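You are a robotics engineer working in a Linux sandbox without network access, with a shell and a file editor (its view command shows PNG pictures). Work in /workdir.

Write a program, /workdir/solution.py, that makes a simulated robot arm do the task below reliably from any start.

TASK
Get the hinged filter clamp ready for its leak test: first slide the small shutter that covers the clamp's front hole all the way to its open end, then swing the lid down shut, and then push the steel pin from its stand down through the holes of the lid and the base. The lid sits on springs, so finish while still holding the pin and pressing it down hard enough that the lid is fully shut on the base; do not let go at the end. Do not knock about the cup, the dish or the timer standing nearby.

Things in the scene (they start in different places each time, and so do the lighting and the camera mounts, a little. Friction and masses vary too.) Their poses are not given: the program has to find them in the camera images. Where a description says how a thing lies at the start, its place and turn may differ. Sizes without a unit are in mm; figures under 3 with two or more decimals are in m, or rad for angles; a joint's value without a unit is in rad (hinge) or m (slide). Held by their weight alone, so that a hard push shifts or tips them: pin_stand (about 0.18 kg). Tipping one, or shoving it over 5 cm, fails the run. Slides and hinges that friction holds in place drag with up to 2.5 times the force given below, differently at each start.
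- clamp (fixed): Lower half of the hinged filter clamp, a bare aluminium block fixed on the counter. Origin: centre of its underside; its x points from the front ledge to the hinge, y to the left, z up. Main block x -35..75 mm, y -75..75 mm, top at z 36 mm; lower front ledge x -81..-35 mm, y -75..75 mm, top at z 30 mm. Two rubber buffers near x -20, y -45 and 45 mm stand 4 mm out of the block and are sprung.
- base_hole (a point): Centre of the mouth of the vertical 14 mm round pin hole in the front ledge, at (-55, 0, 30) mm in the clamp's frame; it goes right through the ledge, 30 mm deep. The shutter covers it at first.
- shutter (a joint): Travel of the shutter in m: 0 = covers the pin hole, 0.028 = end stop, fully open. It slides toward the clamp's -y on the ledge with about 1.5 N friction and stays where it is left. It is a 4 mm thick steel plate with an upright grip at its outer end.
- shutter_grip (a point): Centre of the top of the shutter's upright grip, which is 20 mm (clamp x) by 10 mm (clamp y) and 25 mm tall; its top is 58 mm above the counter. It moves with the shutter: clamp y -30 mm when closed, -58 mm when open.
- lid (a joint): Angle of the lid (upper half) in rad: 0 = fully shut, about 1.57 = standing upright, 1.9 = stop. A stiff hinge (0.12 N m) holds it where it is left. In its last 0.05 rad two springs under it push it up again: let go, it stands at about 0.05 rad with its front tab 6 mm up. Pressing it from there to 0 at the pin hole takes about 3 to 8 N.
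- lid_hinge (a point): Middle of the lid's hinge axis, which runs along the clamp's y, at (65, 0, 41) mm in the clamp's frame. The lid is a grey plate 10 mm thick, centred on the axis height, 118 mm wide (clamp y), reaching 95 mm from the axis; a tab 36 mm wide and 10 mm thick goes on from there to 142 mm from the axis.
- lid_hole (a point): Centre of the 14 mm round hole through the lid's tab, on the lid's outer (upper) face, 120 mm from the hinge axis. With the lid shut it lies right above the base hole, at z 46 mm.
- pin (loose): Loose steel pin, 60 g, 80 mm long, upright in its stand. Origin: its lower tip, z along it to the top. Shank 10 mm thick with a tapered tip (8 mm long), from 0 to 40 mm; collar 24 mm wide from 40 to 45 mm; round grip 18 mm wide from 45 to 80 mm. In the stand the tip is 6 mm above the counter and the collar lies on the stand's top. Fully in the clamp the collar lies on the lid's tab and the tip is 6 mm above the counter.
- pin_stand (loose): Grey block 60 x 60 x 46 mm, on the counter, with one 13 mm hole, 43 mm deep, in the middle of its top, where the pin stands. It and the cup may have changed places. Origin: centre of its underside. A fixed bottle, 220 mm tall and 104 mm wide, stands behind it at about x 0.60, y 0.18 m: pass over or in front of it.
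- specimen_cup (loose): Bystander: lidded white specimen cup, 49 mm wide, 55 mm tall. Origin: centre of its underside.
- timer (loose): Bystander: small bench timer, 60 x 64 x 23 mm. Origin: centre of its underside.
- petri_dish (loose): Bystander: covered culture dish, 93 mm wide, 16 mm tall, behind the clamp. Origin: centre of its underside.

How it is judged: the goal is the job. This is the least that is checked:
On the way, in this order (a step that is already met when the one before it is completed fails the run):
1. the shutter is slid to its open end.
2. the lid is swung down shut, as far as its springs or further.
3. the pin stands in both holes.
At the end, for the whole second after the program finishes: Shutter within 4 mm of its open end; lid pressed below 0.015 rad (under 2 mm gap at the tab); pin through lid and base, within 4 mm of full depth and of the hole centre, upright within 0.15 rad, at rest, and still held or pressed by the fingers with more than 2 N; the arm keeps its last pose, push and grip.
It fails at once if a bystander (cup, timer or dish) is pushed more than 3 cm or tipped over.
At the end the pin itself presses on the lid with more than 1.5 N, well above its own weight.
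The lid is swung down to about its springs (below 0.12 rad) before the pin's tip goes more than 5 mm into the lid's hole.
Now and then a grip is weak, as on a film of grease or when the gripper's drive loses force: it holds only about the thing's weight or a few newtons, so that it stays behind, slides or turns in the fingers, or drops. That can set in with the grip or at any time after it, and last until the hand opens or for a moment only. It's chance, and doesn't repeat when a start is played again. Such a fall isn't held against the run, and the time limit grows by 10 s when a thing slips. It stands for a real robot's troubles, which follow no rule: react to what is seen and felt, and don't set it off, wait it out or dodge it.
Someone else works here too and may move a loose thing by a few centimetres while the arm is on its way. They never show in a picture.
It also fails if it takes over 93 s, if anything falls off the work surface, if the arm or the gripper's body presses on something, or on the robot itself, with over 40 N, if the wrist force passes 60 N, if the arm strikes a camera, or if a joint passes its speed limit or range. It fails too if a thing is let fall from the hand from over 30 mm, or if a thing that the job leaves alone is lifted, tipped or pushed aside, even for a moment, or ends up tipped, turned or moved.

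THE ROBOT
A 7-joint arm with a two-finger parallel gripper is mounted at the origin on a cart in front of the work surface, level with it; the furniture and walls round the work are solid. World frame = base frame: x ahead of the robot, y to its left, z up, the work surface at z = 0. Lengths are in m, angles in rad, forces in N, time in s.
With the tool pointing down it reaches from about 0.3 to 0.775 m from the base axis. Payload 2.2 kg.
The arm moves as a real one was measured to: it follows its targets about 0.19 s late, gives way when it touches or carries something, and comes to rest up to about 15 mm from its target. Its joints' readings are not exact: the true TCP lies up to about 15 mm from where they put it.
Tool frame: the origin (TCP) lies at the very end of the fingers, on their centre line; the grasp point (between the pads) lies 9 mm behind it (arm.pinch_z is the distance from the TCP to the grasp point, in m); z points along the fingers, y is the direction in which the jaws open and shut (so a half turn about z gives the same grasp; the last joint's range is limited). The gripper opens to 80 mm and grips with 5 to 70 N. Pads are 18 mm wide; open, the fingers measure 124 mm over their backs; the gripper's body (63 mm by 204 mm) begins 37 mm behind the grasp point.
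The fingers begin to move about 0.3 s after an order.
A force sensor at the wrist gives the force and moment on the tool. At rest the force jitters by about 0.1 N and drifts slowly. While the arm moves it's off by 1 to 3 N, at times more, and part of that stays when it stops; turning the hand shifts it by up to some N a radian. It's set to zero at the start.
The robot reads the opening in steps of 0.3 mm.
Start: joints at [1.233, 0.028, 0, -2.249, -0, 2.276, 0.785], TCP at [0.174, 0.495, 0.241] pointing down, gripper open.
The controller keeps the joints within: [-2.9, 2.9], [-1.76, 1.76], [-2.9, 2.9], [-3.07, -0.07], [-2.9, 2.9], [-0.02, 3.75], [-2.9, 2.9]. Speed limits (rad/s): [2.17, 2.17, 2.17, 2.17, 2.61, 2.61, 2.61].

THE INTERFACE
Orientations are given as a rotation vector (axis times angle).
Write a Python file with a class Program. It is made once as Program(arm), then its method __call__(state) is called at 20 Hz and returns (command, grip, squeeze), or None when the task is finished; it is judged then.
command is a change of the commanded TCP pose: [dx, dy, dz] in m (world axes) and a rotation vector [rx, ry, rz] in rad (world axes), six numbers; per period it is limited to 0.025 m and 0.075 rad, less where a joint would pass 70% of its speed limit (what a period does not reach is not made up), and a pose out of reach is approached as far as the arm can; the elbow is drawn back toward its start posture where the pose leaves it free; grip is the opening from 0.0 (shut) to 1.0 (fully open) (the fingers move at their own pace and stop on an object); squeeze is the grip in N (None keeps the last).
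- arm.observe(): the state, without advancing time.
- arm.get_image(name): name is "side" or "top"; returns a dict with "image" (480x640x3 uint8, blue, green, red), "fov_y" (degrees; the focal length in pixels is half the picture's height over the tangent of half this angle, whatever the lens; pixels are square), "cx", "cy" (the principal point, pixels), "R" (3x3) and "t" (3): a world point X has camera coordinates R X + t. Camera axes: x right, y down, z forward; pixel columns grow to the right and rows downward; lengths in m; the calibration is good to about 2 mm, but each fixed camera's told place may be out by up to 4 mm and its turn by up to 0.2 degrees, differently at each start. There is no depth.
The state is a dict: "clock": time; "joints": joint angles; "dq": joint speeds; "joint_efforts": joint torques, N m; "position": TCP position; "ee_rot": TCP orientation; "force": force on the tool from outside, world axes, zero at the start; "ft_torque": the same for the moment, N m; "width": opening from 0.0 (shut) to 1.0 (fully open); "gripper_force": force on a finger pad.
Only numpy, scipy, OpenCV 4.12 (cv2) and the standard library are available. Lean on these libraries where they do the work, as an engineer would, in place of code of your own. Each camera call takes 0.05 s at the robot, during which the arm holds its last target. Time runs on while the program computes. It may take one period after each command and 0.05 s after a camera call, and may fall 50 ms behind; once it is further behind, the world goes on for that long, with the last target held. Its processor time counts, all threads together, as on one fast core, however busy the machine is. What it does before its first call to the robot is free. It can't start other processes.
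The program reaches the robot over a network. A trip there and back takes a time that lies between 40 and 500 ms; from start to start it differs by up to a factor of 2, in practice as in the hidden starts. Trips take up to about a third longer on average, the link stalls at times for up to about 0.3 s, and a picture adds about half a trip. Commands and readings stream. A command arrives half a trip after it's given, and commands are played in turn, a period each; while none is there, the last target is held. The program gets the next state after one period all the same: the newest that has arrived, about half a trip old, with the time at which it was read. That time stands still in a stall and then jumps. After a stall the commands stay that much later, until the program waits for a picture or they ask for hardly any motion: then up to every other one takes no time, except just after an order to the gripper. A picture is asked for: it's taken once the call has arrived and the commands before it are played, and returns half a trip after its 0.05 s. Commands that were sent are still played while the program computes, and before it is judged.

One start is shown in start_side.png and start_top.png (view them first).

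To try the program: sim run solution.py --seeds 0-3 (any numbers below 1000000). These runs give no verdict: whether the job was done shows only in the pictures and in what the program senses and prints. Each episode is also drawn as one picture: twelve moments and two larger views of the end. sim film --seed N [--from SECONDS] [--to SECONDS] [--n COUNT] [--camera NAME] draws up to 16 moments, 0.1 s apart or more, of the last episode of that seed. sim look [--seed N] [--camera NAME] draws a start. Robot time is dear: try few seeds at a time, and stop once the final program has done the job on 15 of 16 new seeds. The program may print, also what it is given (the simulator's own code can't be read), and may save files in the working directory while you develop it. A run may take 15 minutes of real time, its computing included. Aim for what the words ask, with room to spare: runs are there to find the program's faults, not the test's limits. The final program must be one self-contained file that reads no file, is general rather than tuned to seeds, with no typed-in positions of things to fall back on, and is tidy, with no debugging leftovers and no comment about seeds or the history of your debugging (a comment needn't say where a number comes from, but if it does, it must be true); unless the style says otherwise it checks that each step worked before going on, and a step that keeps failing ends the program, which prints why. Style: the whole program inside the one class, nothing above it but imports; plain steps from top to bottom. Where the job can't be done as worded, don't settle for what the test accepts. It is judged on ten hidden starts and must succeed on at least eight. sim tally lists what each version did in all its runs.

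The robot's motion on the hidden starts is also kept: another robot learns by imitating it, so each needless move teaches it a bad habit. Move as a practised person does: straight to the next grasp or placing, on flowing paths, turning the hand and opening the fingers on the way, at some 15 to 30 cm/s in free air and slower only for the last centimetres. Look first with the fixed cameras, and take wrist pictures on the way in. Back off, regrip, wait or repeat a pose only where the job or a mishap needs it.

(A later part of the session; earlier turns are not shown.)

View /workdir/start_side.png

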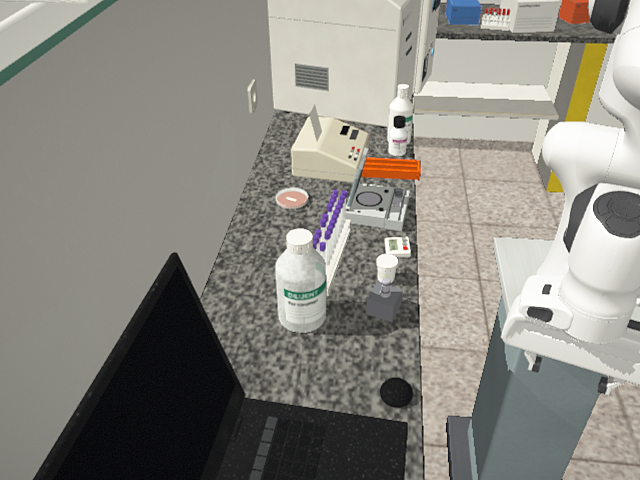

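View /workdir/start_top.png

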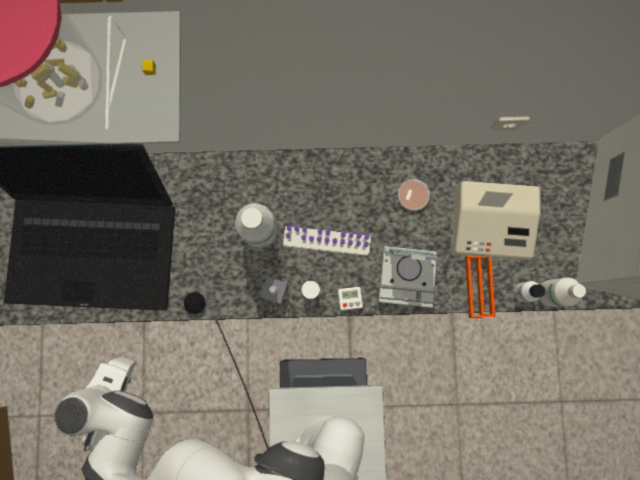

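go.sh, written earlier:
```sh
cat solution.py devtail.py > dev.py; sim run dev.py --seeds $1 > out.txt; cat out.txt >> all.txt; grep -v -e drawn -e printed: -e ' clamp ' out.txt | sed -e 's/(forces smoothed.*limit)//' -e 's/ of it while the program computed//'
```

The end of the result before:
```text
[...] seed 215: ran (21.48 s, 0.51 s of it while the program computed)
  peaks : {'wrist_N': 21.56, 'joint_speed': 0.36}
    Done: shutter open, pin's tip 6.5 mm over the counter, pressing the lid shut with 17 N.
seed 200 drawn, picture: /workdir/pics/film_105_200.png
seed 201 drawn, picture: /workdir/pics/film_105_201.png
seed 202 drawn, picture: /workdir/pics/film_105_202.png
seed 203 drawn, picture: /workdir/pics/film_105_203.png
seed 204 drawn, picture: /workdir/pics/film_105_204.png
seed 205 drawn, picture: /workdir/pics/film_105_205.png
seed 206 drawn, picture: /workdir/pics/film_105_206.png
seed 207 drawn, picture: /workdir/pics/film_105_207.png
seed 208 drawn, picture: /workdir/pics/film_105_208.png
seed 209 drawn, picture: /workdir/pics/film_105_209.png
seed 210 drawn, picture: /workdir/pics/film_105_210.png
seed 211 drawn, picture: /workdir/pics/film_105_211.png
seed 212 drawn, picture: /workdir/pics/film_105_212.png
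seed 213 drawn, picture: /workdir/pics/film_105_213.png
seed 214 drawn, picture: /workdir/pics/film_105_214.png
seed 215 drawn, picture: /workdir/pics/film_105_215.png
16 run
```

```bash
cd /workdir; sim tally | tail -8; python3 - <<'E'
import cv2,numpy as np
L=[]
for s in range(200,216):
    im=cv2.imread('pics/film_105_%d.png'%s);L.append(cv2.resize(im[800:1020,870:1030],None,fx=2,fy=2,interpolation=cv2.INTER_CUBIC))
cv2.imwrite('pics/a.png',np.vstack([np.hstack(L[i:i+4]) for i in range(0,16,4)]))
E
grep -n -i -e seed -e 'note(' -e pickle -e 'open(' solution.py; wc -l solution.py
```

View /workdir/pics/a.png

View /workdir/pics/film_105_214.png

```text
version 10, dev.py: 8 runs, on seeds 112-119; peak wrist force 32 N, highest fall 0 mm, largest shift of a thing to be left alone 4 mm
version 11, inj.py: 2 runs, on seeds 3,112; peak wrist force 29 N, highest fall 0 mm, largest shift of a thing to be left alone 2 mm
version 12, inj.py: 1 runs, on seeds 113; peak wrist force 26 N, highest fall 0 mm, largest shift of a thing to be left alone 1 mm
version 13, inj.py: 1 runs, on seeds 114; peak wrist force 22 N, highest fall 0 mm, largest shift of a thing to be left alone 1 mm
version 14, inj.py: 1 runs, on seeds 115; peak wrist force 26 N, highest fall 28 mm, largest shift of a thing to be left alone 4 mm
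version 15, inj.py: 1 runs, on seeds 113; peak wrist force 30 N, highest fall 0 mm, largest shift of a thing to be left alone 1 mm
version 16, inj.py: 1 runs, on seeds 107; peak wrist force 22 N, highest fall 0 mm, largest shift of a thing to be left alone 3 mm
version 17, solution.py as it stands: 16 runs, on seeds 200-215; peak wrist force 32 N, highest fall 0 mm, largest shift of a thing to be left alone 4 mm
670 solution.py
```

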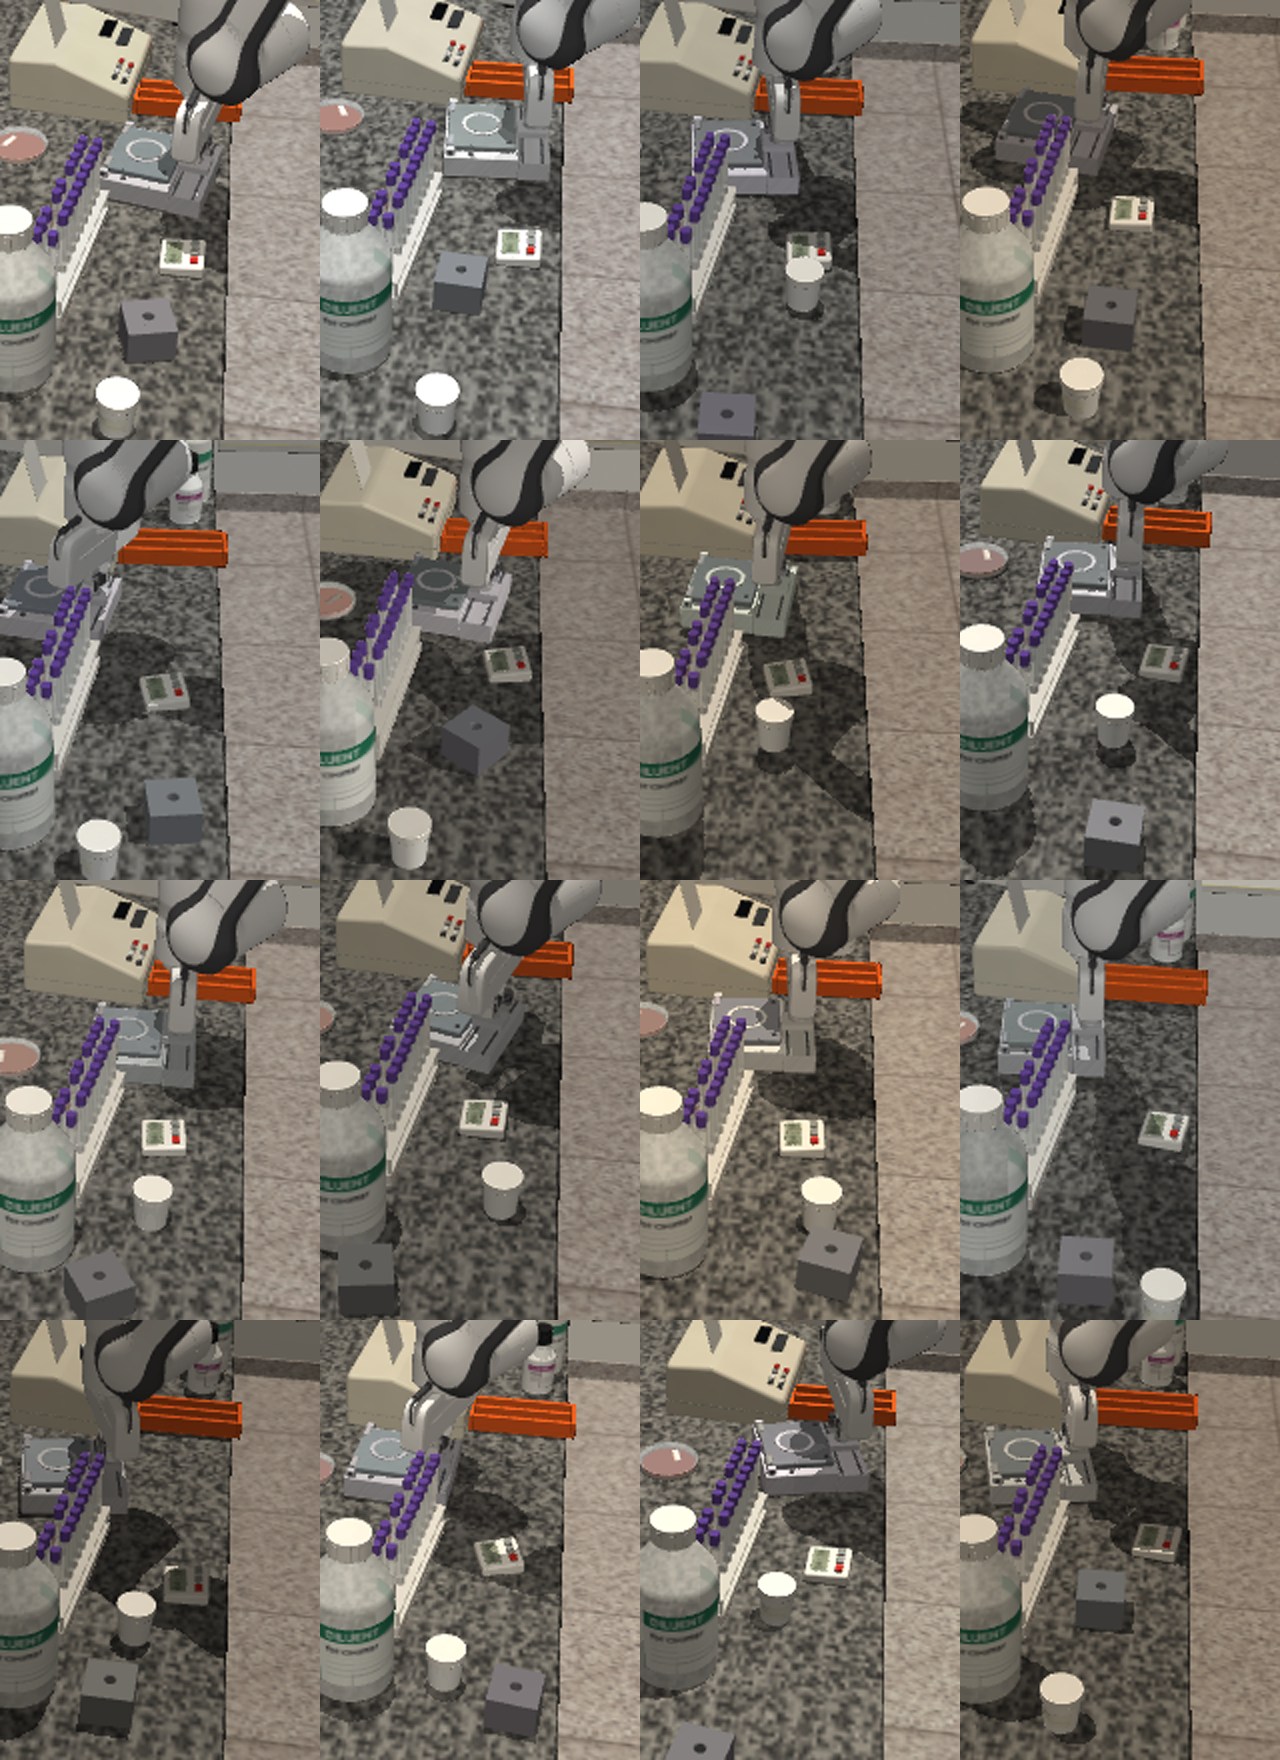

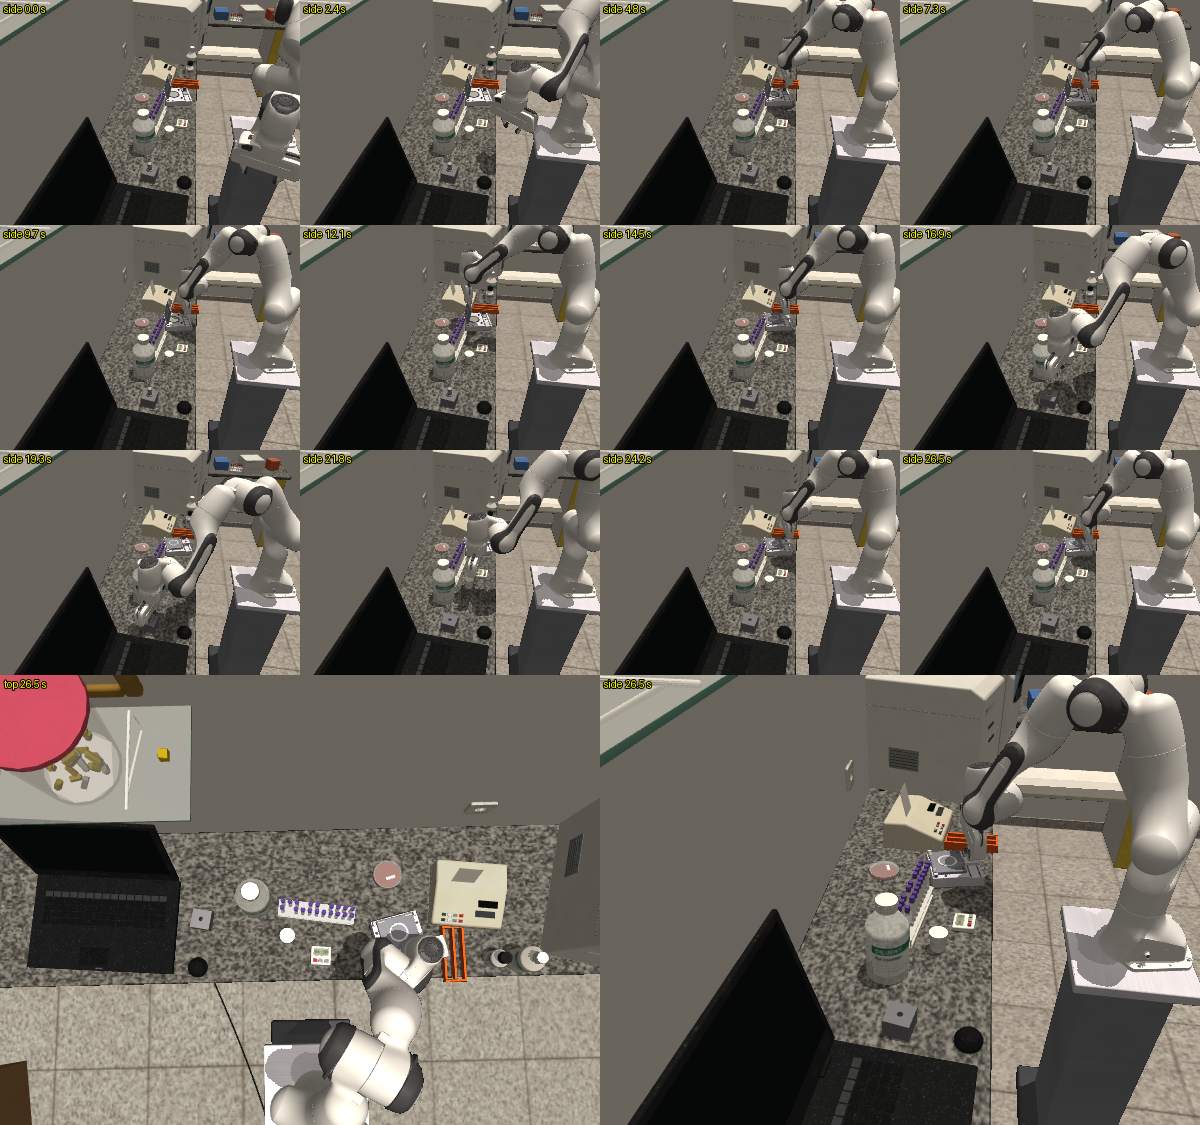

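```bash
cd /workdir; sh go.sh 214; python3 - <<'E'
import pickle,numpy as np,glob,os
np.set_printoptions(precision=1,suppress=True,linewidth=200)
D=pickle.load(open(max(glob.glob('data/r*.pkl'),key=os.path.getmtime),'rb'));y=D['clamp'][2];o=np.array([np.sin(y),-np.cos(y),0]);print(D['clamp']*1e3)
for l in D['log']:
    if 5.4<l['clock']<7.3: print('%.2f z %.1f finger %.1f w %.1f g %.2f'%(l['clock'],(l['position']+l['offset'][:3])[2]*1e3,((l['position']+l['offset'][:3]-D['hole'])@o)*1e3-l['width']*40,l['width']*80,l['gripper_force']),l['force'],l['offset'][:3]*1e3)
E
```

```text
seed 214: ran (23.64 s, 0.51 s)
  peaks : {'wrist_N': 26.62, 'joint_speed': 0.42}
    Done: shutter open, pin's tip 4.6 mm over the counter, pressing the lid shut with 20 N.
    key -2386_-55
1 run
[ 469.9 -276.1  248. ]
5.42 z 84.7 finger 7.1 w 46.0 g 0.00 [0.6 0.7 0.5] [ 0.9  3.  -2.8]
5.47 z 84.6 finger 7.1 w 46.0 g 0.00 [1.  0.6 0.2] [ 0.9  3.  -2.8]
5.52 z 84.5 finger 7.2 w 46.0 g 0.00 [0.9 0.8 0.4] [ 0.9  3.  -2.8]
5.55 z 84.4 finger 7.2 w 46.0 g 0.00 [0.6 0.8 0.3] [ 0.9  3.  -2.8]
5.62 z 84.1 finger 7.3 w 46.0 g 0.00 [0.6 0.8 0.3] [ 0.9  3.  -2.8]
5.67 z 83.5 finger 7.3 w 46.0 g 0.00 [1.  0.7 0.8] [ 0.9  3.  -2.8]
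5.71 z 82.5 finger 7.4 w 46.0 g 0.00 [1.  1.1 1. ] [ 0.9  3.  -2.8]
5.76 z 80.4 finger 7.5 w 46.0 g 0.00 [1.1 1.  1.3] [ 0.9  3.  -2.8]
5.82 z 76.4 finger 7.8 w 46.0 g 0.00 [1.4 1.2 0.7] [ 0.9  3.  -2.8]
5.86 z 72.7 finger 8.0 w 46.0 g 0.00 [0.8 1.1 0.7] [ 0.9  3.  -2.8]
5.92 z 66.8 finger 8.3 w 46.0 g 0.00 [0.5 1.  0.5] [ 0.9  3.  -2.8]
5.95 z 63.3 finger 8.3 w 46.0 g 0.00 [0.6 1.2 0.3] [ 0.9  3.  -2.8]
6.01 z 57.2 finger 8.3 w 46.0 g 0.00 [0.8 1.1 0.1] [ 0.9  3.  -2.8]
6.06 z 52.6 finger 8.4 w 46.0 g 0.00 [ 0.7  1.4 -0.5] [ 0.9  3.  -2.8]
6.12 z 48.2 finger 9.5 w 44.8 g 0.00 [ 0.4  1.2 -0.9] [ 0.9  3.  -2.8]
6.16 z 45.9 finger 11.7 w 42.0 g 0.00 [ 0.2  0.9 -0.7] [ 0.9  3.  -2.8]
6.17 z 45.2 finger 12.9 w 40.5 g 0.00 [ 0.5  1.1 -0.7] [ 0.9  3.  -2.8]
6.17 z 45.2 finger 12.9 w 40.5 g 0.00 [ 0.5  1.1 -0.7] [ 0.9  3.  -2.8]
6.31 z 43.0 finger 25.7 w 27.9 g 0.00 [ 0.8  0.9 -0.3] [ 0.9  3.  -2.8]
6.36 z 43.1 finger 31.3 w 22.9 g 0.00 [1.2 1.  0.1] [ 0.9  3.  -2.8]
6.42 z 43.2 finger 36.3 w 17.3 g 1.81 [-0.7  3.8  1.4] [ 0.9  3.  -2.8]
6.46 z 43.2 finger 38.2 w 14.8 g 1.79 [-0.   4.2  0.2] [ 0.9  3.  -2.8]
6.51 z 43.2 finger 39.4 w 13.6 g 1.80 [-0.7  4.1  0.5] [ 0.9  3.  -2.8]
6.57 z 43.3 finger 40.7 w 13.3 g 1.79 [-0.8  4.3 -0.5] [ 0.9  3.  -2.8]
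6.61 z 43.3 finger 42.0 w 13.1 g 1.82 [-0.8  4.6  0.3] [ 0.9  3.  -2.8]
6.67 z 43.3 finger 44.2 w 13.1 g 1.82 [-0.6  4.5 -0.7] [ 0.9  3.  -2.8]
6.71 z 43.3 finger 46.1 w 13.1 g 1.83 [-0.4  4.8 -0.4] [ 0.9  3.  -2.8]
6.76 z 43.3 finger 48.7 w 13.1 g 1.84 [-0.6  4.6 -0.2] [ 0.9  3.  -2.8]
6.80 z 43.3 finger 51.0 w 13.1 g 1.84 [-0.2  4.   0.1] [ 0.9  3.  -2.8]
6.86 z 43.3 finger 54.5 w 13.1 g 1.84 [-0.4  4.3 -0.2] [ 0.9  3.  -2.8]
6.92 z 43.3 finger 56.2 w 13.1 g 4.59 [-4.3  9.4  5.3] [ 0.9  3.  -2.8]
6.97 z 43.3 finger 56.2 w 13.1 g 5.67 [-2.1 11.1  3.4] [ 0.9  3.  -2.8]
7.01 z 44.7 finger 53.0 w 13.1 g 5.69 [-3.9 11.4  3. ] [ 1.   6.3 -1.3]
7.06 z 44.7 finger 53.1 w 13.1 g 6.41 [-4.9 12.6  4.5] [ 1.   6.3 -1.3]
7.11 z 44.7 finger 53.1 w 13.1 g 6.97 [-5.  13.9  3.1] [ 1.   6.3 -1.3]
7.17 z 44.6 finger 53.2 w 13.1 g 7.96 [-5.7 15.5  4.3] [ 1.   6.3 -1.3]
7.21 z 44.6 finger 53.2 w 13.1 g 8.49 [-5.6 16.6  4.5] [ 1.   6.3 -1.3]
7.27 z 44.6 finger 53.1 w 13.3 g 9.27 [-6.4 17.8  4.8] [ 1.   6.3 -1.3]
```

```bash
cd /workdir && cat solution.py | sed -n 1,420p
```

```bash
cd /workdir && sed -n 420,700p solution.py; sim tally | tail -30
```

```text
import itertools

import cv2
import numpy as np
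from scipy.spatial.transform import Rotation


class Program:
    """Opens the clamp's shutter, swings its lid shut and presses the pin home.

    Things are found by matching rendered models with the pictures. The arm's readings are tied
    to those positions by seeing the gripper's cable in the side camera and by the contacts that
    the job brings anyway: the shutter's end stop and the shut lid.
    """

    class Failed(Exception):
        """A step cannot be done; the text says why."""

    PERIOD = .05
    FAST = .28                          # m/s in free air
    SQUEEZE = 50.
    OPEN = .05                          # opening of the fingers on their way to a grip
    TRIES = 3
    DOWN = Rotation.from_euler("x", np.pi)
    BOTTLE = (.60, .18, .052, .22)      # x, y, radius, height, as the task gives them
    # Middles of the stretches of counter that are searched; smaller ones for the stand, as its looks vary.
    CLAMP_PATCH = (.55, -.1)
    STAND_PATCHES = ((.48, -.02), (.48, .16), (.48, .32))
    GRASP_HEIGHT = .051                 # fingertips over the pin's tip: just clear of the collar
    CARRY_HEIGHT = .140                 # TCP height at which even a slipped pin clears stand and cup
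    FINE = 4                            # steps per pixel in template matching

    def __init__(self, arm):
        cv2.setNumThreads(1)
        self.arm = arm
        self.opening, self.squeeze = .08, self.SQUEEZE
        self.camera_shift = {"top": np.zeros(3), "side": np.zeros(3)}
        # Seen minus read TCP position (m) and the cable's row bias (pixels), with their covariance.
        self.offset = np.zeros(4)
        self.offset_cov = np.diag([.008, .007, .005, .8]) ** 2
        self.slide = np.zeros(7)        # way in which each joint last slid, -1 to 1
        self.rest = np.zeros(3)         # what the force sensor last read in free air
        self.load = 0.                  # smoothed downward push
        self.leave = []                 # waypoints away from the last step, which the next one starts with
        self.recent = []                # the last few distinct states
        self.steps = self.job()

    def __call__(self, state):
        self.state = state
        if not self.recent or state["clock"] > self.recent[-1]["clock"]:
            self.recent = self.recent[-2:] + [state]
        try:
            return next(self.steps, None)
        except self.Failed as reason:
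            print("Stopped:", reason)
            return None

    # ------------------------------------------------------------------ the job
    def job(self):
        self.start()
        self.survey()
        yield from self.open_shutter()
        yield from self.close_lid()
        yield from self.fetch_pin()
        yield from self.press_pin()
        print(f"Done: shutter open, pin's tip {self.tip_height() * 1000:.1f} mm over the counter, "
              f"pressing the lid shut with {self.push():.0f} N.")

    def start(self):
        """Take the arm's first pose as its target. A pose is a position and a turn away from DOWN."""
        self.goal = np.r_[self.state["position"], (self.rotation() * self.DOWN.inv()).as_rotvec()]
        self.lagging = self.goal
        self.sent = (self.state["position"], self.rotation())
        self.posture = self.state["joints"]

    def survey(self):
        """Find the clamp, the lid, the pin and the tall tubes, and make the two cameras agree."""
        top, side = self.picture("top"), self.picture("side")
        from_top, from_side = self.find_clamp(top, side)
        self.clamp = (from_top + from_side) / 2
        for name, cam, seen in (("top", top, from_top), ("side", side, from_side)):
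            self.camera_shift[name] = np.r_[(self.clamp - seen)[:2], 0]
            cam["t"] = cam["t"] - cam["R"] @ self.camera_shift[name]
        self.lid = self.find_lid((top, side), np.arange(1.25, 1.91, .04))
        self.stand, score = max((self.find_stand(side, patch, (70, 45), [1]) for patch in self.STAND_PATCHES),
                                key=lambda found: found[1])
        if score < .5:
            raise self.Failed("the pin's stand is not to be seen")
        self.obstacles = np.vstack([self.BOTTLE, self.find_tubes(top)])
        self.hole = self.place(self.clamp, [-.055, 0, 0])
        self.hole_yaw = self.free_yaw(self.hole, self.clamp[2], .013)

    def open_shutter(self):
        """Close the fingers loosely round the shutter's grip and draw it to the end stop."""
        yaw = self.clamp[2]
        opens = np.array([np.sin(yaw), -np.cos(yaw), 0])
        loose = .013
        end = -.053 - loose / 2
        touched, last_free = False, np.inf      # where the pushing finger last was before it met the grip

        def at(y, z):
            return self.place(self.clamp, [-.055, y, z])

        def finger():
            return self.position() @ opens - self.width() / 2

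        def at_stop():
            return self.width() < loose + .002 and self.stalled(6, -opens)

        def stopped():
            nonlocal touched, last_free
            touched = touched or self.state["gripper_force"] > .4
            if not touched:
                last_free = finger()
            return at_stop() or self.push() > 10

        self.opening, start = .046, -.031
        path = self.route(at(start + .012, .120), yaw)
        for _ in range(self.TRIES):
            yield from self.move(path + [(at(start, .092), yaw, .15)])
            yield from self.look()
            yield from self.move([(at(start, .054), yaw, .12), (at(start, .044), yaw, .06, loose),
                                  (at(end - .045, .044), yaw, .06)], until=stopped)
            miss = at(-.053, 0) @ opens - finger()
            travel = finger() - last_free
            if at_stop() and travel > .019 and abs(miss) < .018 and self.position()[2] < .056:
                self.fuse([*opens, 0], miss, .0005)
                self.leave = [(at(end - .003, .046), yaw, .2), (at(end - .003, .078), yaw, .2)]
                return
            self.opening, start = .06, -.044      # wide enough for the grip wherever it now stands
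            path = [(np.r_[self.position()[:2], .092], yaw, .15)]
        raise self.Failed("the shutter was not felt to slide all the way to its end stop")

    def close_lid(self):
        """Reach over the lid with shut fingers, sweep it down and press until it lies on the base."""
        yaw = self.clamp[2]

        def at(angle):
            return self.place(self.clamp, self.on_lid(angle, [.108, 0, .005]) + [.009, 0, 0])

        path = self.leave
        for _ in range(self.TRIES):
            tip, touch = self.on_lid(self.lid, [[.142, 0, .005], [.108, 0, .005]])
            behind, over = max(tip[0], touch[0]) + .024, tip[2] + .022
            path += [(self.place(self.clamp, [tip[0] - .045, -.015, over]), yaw, self.FAST, 0.),
                     (self.place(self.clamp, [behind, 0, over]), yaw, .2),
                     (self.place(self.clamp, [behind, 0, touch[2]]), yaw, .15)]
            for angle in np.linspace(np.clip(self.lid - .1, .05, 1.47), .05, 12):
                path.append((at(angle), np.interp(angle, [.45, 1.1], [self.hole_yaw, yaw]), .15))
            path.append((at(0) - [0, 0, .05], self.hole_yaw, .05))
            pressed = yield from self.move(path, until=lambda: self.stalled(13) or self.push() > 25)
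            miss = .046 - self.position()[2]
            self.leave = [(self.position() + [0, 0, .05], self.hole_yaw, .2)]
            if pressed and abs(miss) < .007:
                self.fuse([0, 0, 1, 0], miss, .0007)
                return
            yield from self.move(self.leave + [(self.place(self.clamp, [-.13, 0, .21]), yaw, self.FAST)])
            self.lid = self.find_lid((self.picture("top"), self.picture("side")), np.arange(.05, 1.91, .05))
            path = []
        raise self.Failed("the lid was not felt to come down on the base")

    def fetch_pin(self):
        """Take the pin from its stand and bring it down into the clamp's hole."""
        # The offset differs a little at the stand, so the one felt at the clamp is kept for the way back.
        at_clamp = self.offset, self.offset_cov
        for _ in range(self.TRIES + 1):
            if not self.holding():
                self.offset_cov = self.offset_cov + np.diag([.005, .004, .001, .3]) ** 2
                yield from self.pick_pin()
            lift = np.r_[self.goal[:2], self.CARRY_HEIGHT]
            self.offset, self.offset_cov = at_clamp
            lift[:2] += self.offset[:2]
            over = np.r_[self.pin_at(0)[:2], self.CARRY_HEIGHT]
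            path = [(lift, self.goal[5], .16), *self.route(over, self.hole_yaw, self.CARRY_HEIGHT),
                    (self.pin_at(.066), self.hole_yaw, .10), *self.stroke((0, 0))]

            def over_stand():
                return np.linalg.norm((self.position() - lift)[:2]) < .02

            def ended():
                if over_stand():
                    return not self.holding() or (self.goal[2] < .085 and self.state["gripper_force"] < 10)
                return not self.holding() or (self.descending() and self.pressed())

            yield from self.move(path, until=ended)
            if not over_stand():
                return
            # The grip has failed with the pin still in its stand: take it anew, on the spot if possible.
            if self.holding():
                yield from self.move([(np.r_[lift[:2], .006 + self.GRASP_HEIGHT], self.goal[5], .1)],
                                     until=lambda: self.push() > 5 or not self.holding())
            if self.holding():
                yield from self.release()
                if not (yield from self.grasp()):
                    yield from self.release()
            self.leave = [(lift, self.goal[5], .2)]
        raise self.Failed("the pin keeps slipping out of the fingers")

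    def pick_pin(self):
        """Look at the pin once more from just behind it, then take it by its grip."""
        back = .04
        for _ in range(self.TRIES + 1):
            yaw = self.free_yaw(self.stand, 0, .022, .1)
            self.opening = self.OPEN
            yield from self.move(self.leave + self.route(self.place([*self.stand[:2], yaw], [0, -back, .135]), yaw))
            side = yield from self.look()
            self.leave = []
            if not self.track_stand(side):
                back = .12              # it may have been moved to where the hand hides it
                continue
            yaw = self.free_yaw(self.stand, yaw, .022)
            tip = np.r_[self.stand[:2], .006]
            bumped = yield from self.move([(tip + [0, 0, .112], yaw, .15), (tip + [0, 0, self.GRASP_HEIGHT], yaw, .09)],
                                          until=lambda: self.push() > 5)
            if not bumped and (yield from self.grasp()):
                # The jaws centre the pin between them; across the pads it stays where it was.
                self.tip = self.rotation().inv().apply(tip - self.position()) * [1, 0, 1]
                return
            if not bumped:
                yield from self.release()
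            self.leave = [(np.r_[self.position()[:2], .12], yaw, .15)]
        raise self.Failed("the pin could not be found and grasped in its stand")

    def press_pin(self):
        """Make sure that the pin is home, feeling round for the hole if it stands on the lid instead."""
        turns = self.hole_yaw + np.radians([0, 180, 60, 240, 120, 300])
        spots = [(0, 0)] + [(radius * np.cos(turn), radius * np.sin(turn)) for radius in (.006, .011) for turn in turns]
        for before, aside in zip([None] + spots, spots):
            if before is not None:
                clear = max(self.tip_height(), .046) + .012
                yield from self.move([(self.pin_at(clear, before), self.hole_yaw, .12),
                                      (self.pin_at(clear, aside), self.hole_yaw, .03), *self.stroke(aside)],
                                     until=lambda: self.descending() and self.pressed())
            yield from self.settle()
            if not self.holding():
                yield from self.retake_pin()
            elif .010 < self.tip_height() < .036:
                # The pin is in the hole but has slipped in the fingers: let them slide down to its collar.
                self.squeeze = 5.
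                yield from self.hold(.6)
                yield from self.move(self.stroke(aside)[-1:], until=lambda: self.stalled(17))
                self.squeeze = self.SQUEEZE
                yield from self.hold(.5)
            if not self.pressed():
                yield from self.move(self.stroke(aside)[-1:], until=self.pressed)
                yield from self.settle()
            if self.holding() and self.tip_height() < .010 and self.push() > 11:
                return
        raise self.Failed("the pin would not go into the hole")

    def retake_pin(self):
        """A pin that slips out over the hole drops into it, where it can be grasped again."""
        if np.linalg.norm((self.position() - self.pin_at(0))[:2]) < .008:
            yield from self.move([(np.r_[self.position()[:2], .105], self.hole_yaw, .12)])
            yield from self.release()
            self.tip = np.array([0, 0, self.GRASP_HEIGHT])
            bumped = yield from self.move([(self.pin_at(.010), self.hole_yaw, .08)], until=lambda: self.push() > 5)
            if not bumped and (yield from self.grasp()):
                return
        raise self.Failed("the pin fell out of the fingers and stands neither in its stand nor in the clamp")

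    # ------------------------------------------------------------------ parts of the steps
    def pin_at(self, height, aside=(0, 0)):
        """TCP position that puts the held pin's tip at a height over the hole."""
        hand = Rotation.from_euler("z", self.hole_yaw) * self.DOWN
        return self.hole + [*aside, height] - hand.apply(self.tip)

    def stroke(self, aside):
        """The pin's way down. It ends well below full depth, since the arm gives way as it presses."""
        return [(self.pin_at(height, aside), self.hole_yaw, speed)
                for height, speed in ((.042, .05), (.012, .08), (-.045, .04))]

    def look(self):
        """Take a side picture from a pause in free air, and take bearings of the hand; returns the picture."""
        yield from self.settle()
        side = self.picture("side")
        self.sight_hand(side)
        self.rest = self.state["force"]
        short = self.goal[:3] - self.state["position"]
        if np.linalg.norm(short) > .009:    # more than friction explains: the arm has dropped part of an order
            self.sent = (self.sent[0] - short, self.sent[1])
        return side

    def grasp(self):
        """Close the fingers; True if they have a firm hold on the pin."""
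        self.opening = 0.
        for _ in range(32):
            yield from self.hold(self.PERIOD)
            if self.state["gripper_force"] > 20 or self.width() < .01:
                break
        return self.holding() and self.state["gripper_force"] > 20 and self.push() < 5

    def release(self):
        self.opening = self.OPEN
        for _ in range(32):
            if self.width() > .026:
                return
            yield from self.hold(self.PERIOD)

    # ------------------------------------------------------------------ what the arm feels
    def position(self):
        return self.state["position"] + self.offset[:3]

    def rotation(self):
        return Rotation.from_rotvec(self.state["ee_rot"])

    def width(self):
        return self.state["width"] * .08

    def holding(self):
        return .012 < self.width() < .026

    def tip_height(self):
        return (self.position() + self.rotation().apply(self.tip))[2]

    def pressed(self):
        """Whether the pin's way down is over: it is pressed firmly on something, or it is gone."""
        return self.stalled(12) or self.push() > 16 or not self.holding()

    def descending(self):
        return self.goal[2] < self.lagging[2] - .002

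    def push(self, direction=(0, 0, 1)):
        """Force on the tool along a direction, over what it last read in free air."""
        return (self.state["force"] - self.rest) @ direction

    def still(self, speed):
        elapsed = self.recent[-1]["clock"] - self.recent[0]["clock"]
        return np.linalg.norm(self.recent[-1]["position"] - self.recent[0]["position"]) < speed * min(elapsed, .15)

    def stalled(self, force, direction=(0, 0, 1)):
        """Whether something rigid has stopped the hand and pushes back with this force."""
        return self.push(direction) > force and self.still(.005)

    def fuse(self, rows, residual, sigma):
        """Kalman update of the offset from measurements that are linear in it."""
        rows = np.atleast_2d(rows)
        spread = rows @ self.offset_cov @ rows.T + np.diag(np.atleast_1d(sigma) ** 2)
        gain = self.offset_cov @ rows.T @ np.linalg.inv(spread)
        self.offset = self.offset + gain @ np.atleast_1d(residual)
        self.offset_cov = self.offset_cov - gain @ rows @ self.offset_cov

    def sight_hand(self, side):
        """Correct the offset from where the side camera sees the cable on the gripper."""
        grey = side["grey"] + 10
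        thin_dark = grey / cv2.morphologyEx(grey, cv2.MORPH_CLOSE, np.ones((1, 13), np.uint8))
        parts = self.cable_model(self.position(), self.rotation())
        view, mask, corner = self.render(side, parts, 1, 3)
        mask[:8 * self.FINE] = 0        # the wrist may hide the top of the plug
        score, shift = self.match(thin_dark, (view, mask, corner), 11)
        if score < .5:
            raise self.Failed("the gripper is not to be seen in the side camera")
        rows = np.c_[self.pixel_jacobian(side, parts[-1][0].mean(0)), [0, 1]]
        self.fuse(rows, shift - [0, self.offset[3]], [.25, .35])

    # ------------------------------------------------------------------ motion
    def clearance(self, points, yaw):
        """Least gap between the hand, at the given TCP positions, and the tall fixed things."""
        apart = self.obstacles[:, :2] - np.reshape(points, (-1, 1, 3))[..., :2]
        yaw = np.reshape(yaw, (-1, 1))
        across = apart[..., 0] * np.cos(yaw) + apart[..., 1] * np.sin(yaw)
        along = abs(apart[..., 1] * np.cos(yaw) - apart[..., 0] * np.sin(yaw))
        body = np.reshape(points, (-1, 1, 3))[..., 2] + .035 < self.obstacles[:, 3]
        length, radius = np.where(body, .085, .03), np.where(body, .033, .015)
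        return (np.hypot(across, np.maximum(along - length, 0)) - radius - self.obstacles[:, 2]).min()

    def free_yaw(self, spot, preferred, room, run_up=0):
        """The hand's yaw nearest the preferred one that leaves it room low over a spot and on its way in."""
        def worth(yaw):
            line = self.place([*spot[:2], yaw], [[0, 0, .05], [0, -run_up, .13]])
            return min(self.clearance(line, yaw), room) - .006 * abs(yaw - preferred)

        return max(np.arange(-1.1, .71, .02), key=worth)

    def route(self, target, yaw, height=.12):
        """Waypoints through free air, bowed round the obstacles and the robot's base no more than is needed."""
        start = self.goal[:3] + self.offset[:3]
        start[2] = max(start[2], height)
        share = np.linspace(0, 1, 13)[1:]
        yaws = self.goal[5] + share * (yaw - self.goal[5])
        early, late = 3 * share * (1 - share) ** 2, 3 * share ** 2 * (1 - share)

        def bowed(bows):
            return start + np.outer(share, target - start) + np.outer(bows[0] * early + bows[1] * late, [1, 0, 0])

        def worth(bows):
            points = bowed(bows)[:-1]
            from_base = np.hypot(points[:, 0], points[:, 1]).min() - .33
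            return min(self.clearance(points, yaws[:-1]), from_base, .03) - .04 * np.hypot(*bows)

        best = max(itertools.product(np.arange(-8, 6) * .03, repeat=2), key=worth)
        return [(point, turn, self.FAST) for point, turn in zip(bowed(best), yaws)]

    def move(self, path, until=None):
        """Follow waypoints (position, yaw, speed[, new opening]) with rounded corners.

        Returns True if `until` cut the move short.
        """
        smooth = .35                    # seconds over which a corner is rounded
        poses, times, orders = [self.goal], [0.], []
        for point, yaw, speed, *opening in path:
            poses.append(np.r_[point - self.offset[:3], 0, 0, yaw])
            change = poses[-1] - poses[-2]
            speed *= np.interp(np.hypot(*point[:2]), [.68, .78], [1, .45])      # the joints race near full reach
            orders += [(times[-1], value) for value in opening]
            times.append(times[-1] + max(np.linalg.norm(change[:3]) / speed, np.linalg.norm(change[3:]), 1e-3))
        clock = np.arange(self.PERIOD - smooth, times[-1] + smooth + self.PERIOD, self.PERIOD)
        window = np.hanning(round(smooth / self.PERIOD) + 3)[1:-1]
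        track = np.array([np.convolve(np.interp(clock, times, column), window / window.sum(), "valid")
                          for column in np.transpose(poses)]).T
        for now, pose in zip(clock + smooth / 2, track):
            if until and until():
                return True
            while orders and orders[0][0] <= now:
                self.opening = orders.pop(0)[1]
            yield self.command(pose)
        return False

    def hold(self, seconds):
        for _ in range(round(seconds / self.PERIOD)):
```

```text
        for _ in range(round(seconds / self.PERIOD)):
            yield self.command(self.goal)

    def settle(self):
        """Hold the target until the arm has caught up with it."""
        for count in range(40):
            if count >= 4 and self.still(.015):
                return
            yield self.command(self.goal)

    def command(self, pose):
        """One period's order for a pose.

        The arm acts as a spring with friction in its joints. The order leads the pose by what that
        friction holds back, and by what keeps a downward push from also pushing sideways.
        """
        joints = self.state["joints"]
        at_tcp, at_flange = self.jacobians(joints)
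        stiffness = np.diag([40, 30, 50, 25, 35, 25, 10]) + at_flange.T @ np.diag([400] * 3 + [15] * 3) @ at_flange
        give = at_tcp @ np.linalg.inv(stiffness)
        inverse = np.linalg.pinv(at_tcp)
        motion = .35 * (pose - self.lagging)
        self.lagging = self.lagging + motion
        elbow = .018 * (np.eye(7) - inverse @ at_tcp) @ (self.posture - joints)
        self.slide = np.clip(self.slide + (inverse @ motion + elbow) / .002, -1, 1)
        lead = give @ (self.slide * [.85, 1.15, .6, .8, .4, .75, .4] - [0, .27, 0, .2, 0, .14, 0])
        self.load += .4 * (max(self.push() - 3, 0) - self.load)
        lead -= self.load * (give @ at_tcp[2]) * [1, 1, 0, 1, 1, 1]
        rotation = Rotation.from_rotvec(lead[3:]) * Rotation.from_rotvec(pose[3:]) * self.DOWN
        step = np.clip(pose[:3] + lead[:3] - self.sent[0], -.022, .022)
        turn = np.clip((rotation * self.sent[1].inv()).as_rotvec(), -.06, .06)
        self.goal, self.sent = pose, (self.sent[0] + step, Rotation.from_rotvec(turn) * self.sent[1])
        return np.r_[step, turn], self.opening / .08, self.squeeze

    @staticmethod
    def jacobians(joints):
        """The arm's Jacobians at the TCP and at the flange."""
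        links = [(0, .333, 0), (0, 0, -1), (0, .316, 1), (.0825, 0, 1), (-.0825, .384, -1), (0, 0, 1), (.088, 0, 1)]
        frame, origin, axes, origins = np.eye(3), np.zeros(3), [], []
        for (length, rise, twist), angle in zip(links, joints):
            origin = origin + frame[:, 0] * length
            frame = frame @ Rotation.from_euler("XZ", [twist * np.pi / 2, angle]).as_matrix()
            origin = origin + frame[:, 2] * rise
            axes.append(frame[:, 2])
            origins.append(origin)
        return [np.hstack([np.cross(axes, origin + frame[:, 2] * reach - origins), axes]).T for reach in (.219, .107)]

    # ------------------------------------------------------------------ geometry
    @staticmethod
    def place(pose, points):
        """Points given in the frame of a thing at (x, y, yaw), in the world."""
        return Rotation.from_euler("z", pose[2]).apply(points) + [pose[0], pose[1], 0]

    @staticmethod
    def box(xs, ys, zs):
        return np.array([[x, y, z] for x in xs for y in ys for z in zs], float)

    @staticmethod
    def cylinder(x, y, radius, zs):
        turn = np.linspace(0, 2 * np.pi, 24, endpoint=False)
        return np.vstack([np.c_[x + radius * np.cos(turn), y + radius * np.sin(turn), 0 * turn + z]
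                          for z in zs])

    @staticmethod
    def project(cam, points):
        local = points @ cam["R"].T + cam["t"]
        return local[..., :2] / local[..., 2:] * cam["focal"] + [cam["cx"], cam["cy"]]

    def pixel_jacobian(self, cam, point):
        return (self.project(cam, point + 1e-4 * np.eye(3)) - self.project(cam, point)).T / 1e-4

    @staticmethod
    def backproject(cam, pixel, z):
        ray = cam["R"].T @ np.r_[(pixel - [cam["cx"], cam["cy"]]) / cam["focal"], 1]
        eye = -cam["R"].T @ cam["t"]
        return eye + ray * (z - eye[2]) / ray[2]

    # ------------------------------------------------------------------ models
    # A model is a list of (points of a convex part, shade), drawn in turn.
    def clamp_model(self, pose):
        wide = (-.075, .075)
        parts = [(self.box((-.081, .055), wide, (0, .030)), .5),
                 (self.box((-.081, -.035), wide, (.030,)), 1),
                 (self.box((-.035, .055), wide, (.036,)), 1),
                 (self.cylinder(.020, 0, .036, (.036,)), .2),
                 (self.cylinder(.020, 0, .0325, (.036,)), .9)]
        parts += [(self.box((x - .001, x + .001), wide, (.031,)), .4) for x in (-.069, -.041)]
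        parts += [(self.cylinder(-.020, y, .0055, (.036, .040)), 0) for y in (-.045, .045)]
        parts += [(self.box((-.065, -.045), (-.035, -.025), (.034, .058)), .4)]
        return [(self.place(pose, points), shade) for points, shade in parts]

    def on_lid(self, angle, points):
        """Points given as (distance from the hinge, y, height over the mid-plane), in the clamp's frame."""
        swing = Rotation.from_euler("y", angle)
        return swing.apply(np.multiply(points, [-1, 1, 1])) + [.065, 0, .041]

    def lid_model(self, angle):
        thick = (-.005, .005)
        parts = [(self.box((0, .095), (-.059, .059), thick), .1),
                 (self.box((.095,), (-.059, .059), thick), .5),
                 (self.box((.095, .142), (-.018, .018), thick), .6),
                 (self.box((.142,), (-.018, .018), thick), 1)]
        return [(self.place(self.clamp, self.on_lid(angle, points)), shade) for points, shade in parts]

    def stand_model(self, pose, lit):
        half = (-.03, .03)
        parts = [(self.box(half, half, (0, .046)), 0),
                 (self.box(half, half, (.046,)), .5 * lit),
                 (self.cylinder(0, 0, .012, (.046, .051)), .2),
                 (self.cylinder(0, 0, .012, (.051,)), .2 + .8 * lit),
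                 (self.cylinder(0, 0, .009, (.051, .061)), .2),
                 (self.cylinder(0, 0, .009, (.061, .063)), -.2),
                 (self.cylinder(0, 0, .009, (.063, .082)), .2),
                 (self.cylinder(0, 0, .009, (.082, .084)), -.2),
                 (self.cylinder(0, 0, .009, (.084, .086)), .2),
                 (self.cylinder(0, 0, .009, (.086,)), .2 + .8 * lit)]
        return [(self.place(pose, points), shade) for points, shade in parts]

    def cable_model(self, position, rotation):
        """The dark plug and cable at the end of the gripper's body."""
        ball = np.vstack([np.eye(3), -np.eye(3), self.box(*[(-.577, .577)] * 3)])
        runs = [(.0055, [(-.060, -.133), (-.083, -.133)]),
                (.0020, [(-.083, -.133), (-.097, -.132), (-.103, -.122), (-.103, -.105), (-.099, -.097)])]
        return [(position + rotation.apply(np.vstack([radius * ball + [0, *a], radius * ball + [0, *b]])), 0)
                for radius, line in runs for a, b in zip(line, line[1:])]

    # ------------------------------------------------------------------ vision
    def picture(self, name):
        cam = dict(self.arm.get_image(name))
        self.state = self.arm.observe()
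        cam["focal"] = cam["image"].shape[0] / 2 / np.tan(np.radians(cam["fov_y"]) / 2)
        cam["t"] = cam["t"] - cam["R"] @ self.camera_shift[name]
        cam["grey"] = cv2.cvtColor(cam["image"], cv2.COLOR_BGR2GRAY).astype(np.float32)
        return cam

    @staticmethod
    def edges(image, soft):
        """Edge strength from 0 to 1, levelling off above the slope `soft`."""
        slope = np.hypot(cv2.Sobel(image, cv2.CV_32F, 1, 0), cv2.Sobel(image, cv2.CV_32F, 0, 1)) / 8
        return slope / (slope + soft)

    def render(self, cam, parts, ground, rim):
        """Fine-grained view of a model, the mask of its outline plus `rim` pixels, and its corner pixel."""
        outlines = [self.project(cam, points) for points, _ in parts]
        corner = np.floor(np.vstack(outlines).min(0)).astype(int) - rim - 1
        size = (np.ceil(np.vstack(outlines).max(0)).astype(int) + rim + 2 - corner) * self.FINE
        view = np.full(size[::-1], ground, np.float32)
        mask = np.zeros(size[::-1], np.uint8)
        for outline, (_, shade) in zip(outlines, parts):
            hull = cv2.convexHull(np.int32(((outline - corner + .5) * self.FINE - .5) * 16 + .5))
            cv2.fillConvexPoly(view, hull, shade, shift=4)
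            cv2.fillConvexPoly(mask, hull, 1, shift=4)
        mask = cv2.dilate(mask, cv2.getStructuringElement(cv2.MORPH_ELLIPSE, (2 * rim * self.FINE + 1,) * 2))
        return cv2.GaussianBlur(view, (0, 0), .6 * self.FINE), mask.astype(np.float32), corner

    def match(self, image, template, reach):
        """Best correlation of a rendered template within `reach` pixels (across, down), and the shift to it."""
        view, mask, corner = template
        reach = np.broadcast_to(reach, 2)
        fine = reach.max() <= 11        # wider searches are made in whole pixels
        size = np.array(view.shape[::-1]) // self.FINE
        span = size + 2 * reach
        window = cv2.getRectSubPix(image, span.tolist(), (corner - reach + (span - 1) / 2).tolist())
        if fine:
            window = cv2.resize(window, None, fx=self.FINE, fy=self.FINE, interpolation=cv2.INTER_CUBIC)
        else:
            view, mask = (cv2.resize(a, size.tolist(), interpolation=cv2.INTER_AREA) for a in (view, mask))
        weights = mask * (view - np.average(view, weights=mask))
        product, total, squares = (cv2.matchTemplate(a, b, cv2.TM_CCORR) for a, b in
                                   ((window, weights), (window, mask), (window * window, mask)))
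        spread = np.maximum(squares - total ** 2 / mask.sum(), 1e-3 * mask.sum())
        scores = product / np.sqrt(spread * (weights * view).sum())
        _, score, _, best = cv2.minMaxLoc(scores)
        return score, np.array(best) / (self.FINE if fine else 1) - reach

    def search(self, cam, image, template_at, pose, z, yaws, reach):
        """Best pose (x, y, yaw) of a thing near `pose`, whose features lie at about height z, and its score."""
        score, shift, yaw = max((self.match(image, template_at([pose[0], pose[1], yaw]), reach) + (yaw,)
                                 for yaw in yaws), key=lambda found: found[0])
        pixel = self.project(cam, np.array([pose[0], pose[1], z])) + shift
        return np.r_[self.backproject(cam, pixel, z)[:2], yaw], score

    def find_clamp(self, top, side):
        """The clamp's pose as the top camera sees it, and as the side camera does."""
        def from_above(pose):
            return self.render(top, self.clamp_model(pose), .35, 2)

        def detail(image, scale=1):
            return image - cv2.GaussianBlur(image, (0, 0), 2 * scale)

        def from_aside(pose):
            view, mask, corner = self.render(side, self.clamp_model(pose), .35, 2)
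            return detail(view, self.FINE), mask, corner

        pose = [*self.CLAMP_PATCH, 0]
        for count, step, reach in ((7, .1, (130, 70)), (4, .02, 12), (2, .008, 2)):
            yaws = pose[2] + step * np.arange(-count, count + 1)
            pose, score = self.search(top, top["grey"], from_above, pose, .036, yaws, reach)
        clear = cv2.erode(1 - self.purple(side), np.ones((7, 7), np.uint8))
        seen, agreement = self.search(side, detail(side["grey"]) * clear, from_aside, pose, .036, [pose[2]], 11)
        if score < .4 or agreement < .25:
            raise self.Failed("the clamp is not to be seen")
        return pose, seen

    def find_lid(self, cams, angles):
        def score(angle):
            return sum(self.match(cam["grey"], self.render(cam, self.lid_model(angle), .35, 2), 0)[0] for cam in cams)

        return max(angles, key=score)

    def find_stand(self, side, near, reach, lights):
        """Pose and score of the stand, told from the speckled counter by its plain faces and their edges.

        With a `reach` of 0 pixels only the pose `near` is refined. `lights` holds 1 for lit, 0 for shaded.
        """
        speckle = np.float32(.7)
        image = self.edges(np.log(side["grey"] + 10), .04)
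        image[side["grey"] > 215] = speckle     # the white cup is plain too

        def find(lit):
            def template(pose):
                view, mask, corner = self.render(side, self.stand_model(pose, lit), -1, 3)
                return np.maximum(self.edges(view, .04 / self.FINE), speckle * (view < -.5)), mask, corner

            if not np.any(reach):
                return self.search(side, image, template, near, .046, [near[2]], 3)
            pose, _ = self.search(side, image, template, near, .046, np.arange(12) * np.pi / 24, reach)
            return self.search(side, image, template, pose, .046, pose[2] + np.arange(-2, 3) * .06, 3)

        return max(map(find, lights), key=lambda found: found[1])

    def track_stand(self, side):
        """Update the stand's pose, in case someone has moved it; False if it is not to be seen."""
        pose, score = self.find_stand(side, self.stand, 0, (0, 1))
        if score < .7:
            elsewhere, better = self.find_stand(side, self.stand, 36, (0, 1))
            if better > score + .05:
                pose, score = elsewhere, better
        if score > .4:
            self.stand = pose
        return score > .4

    @staticmethod
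    def purple(cam):
        blue, green, red = cv2.split(cam["image"].astype(int))
        return np.uint8((blue > 1.35 * green + 10) & (red > green + 5))

    def find_tubes(self, top):
        """The purple-capped tubes in their rack, as obstacles (x, y, radius, height)."""
        centres = cv2.connectedComponentsWithStats(self.purple(top))[3][1:]
        return np.reshape([[*self.backproject(top, centre, .13)[:2], .012, .13] for centre in centres], (-1, 4))
versions 1-6: 46 runs
version 7, dev.py: 12 runs, on seeds 2-13; peak wrist force 34 N, highest fall 0 mm, largest shift of a thing to be left alone 7 mm
version 8, dev.py: 12 runs, on seeds 100-111; peak wrist force 30 N, highest fall 0 mm, largest shift of a thing to be left alone 4 mm
version 9, dev.py: 4 runs, on seeds 102,107-109; peak wrist force 27 N, highest fall 0 mm, largest shift of a thing to be left alone 3 mm
version 10, dev.py: 8 runs, on seeds 112-119; peak wrist force 32 N, highest fall 0 mm, largest shift of a thing to be left alone 4 mm
version 11, inj.py: 2 runs, on seeds 3,112; peak wrist force 29 N, highest fall 0 mm, largest shift of a thing to be left alone 2 mm
version 12, inj.py: 1 runs, on seeds 113; peak wrist force 26 N, highest fall 0 mm, largest shift of a thing to be left alone 1 mm
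version 13, inj.py: 1 runs, on seeds 114; peak wrist force 22 N, highest fall 0 mm, largest shift of a thing to be left alone 1 mm
version 14, inj.py: 1 runs, on seeds 115; peak wrist force 26 N, highest fall 28 mm, largest shift of a thing to be left alone 4 mm
version 15, inj.py: 1 runs, on seeds 113; peak wrist force 30 N, highest fall 0 mm, largest shift of a thing to be left alone 1 mm
version 16, inj.py: 1 runs, on seeds 107; peak wrist force 22 N, highest fall 0 mm, largest shift of a thing to be left alone 3 mm
version 17, solution.py as it stands: 16 runs, on seeds 200-215; peak wrist force 32 N, highest fall 0 mm, largest shift of a thing to be left alone 4 mm
version 18, dev.py: 1 runs, on seeds 214; peak wrist force 27 N, highest fall 0 mm, largest shift of a thing to be left alone 2 mm
```

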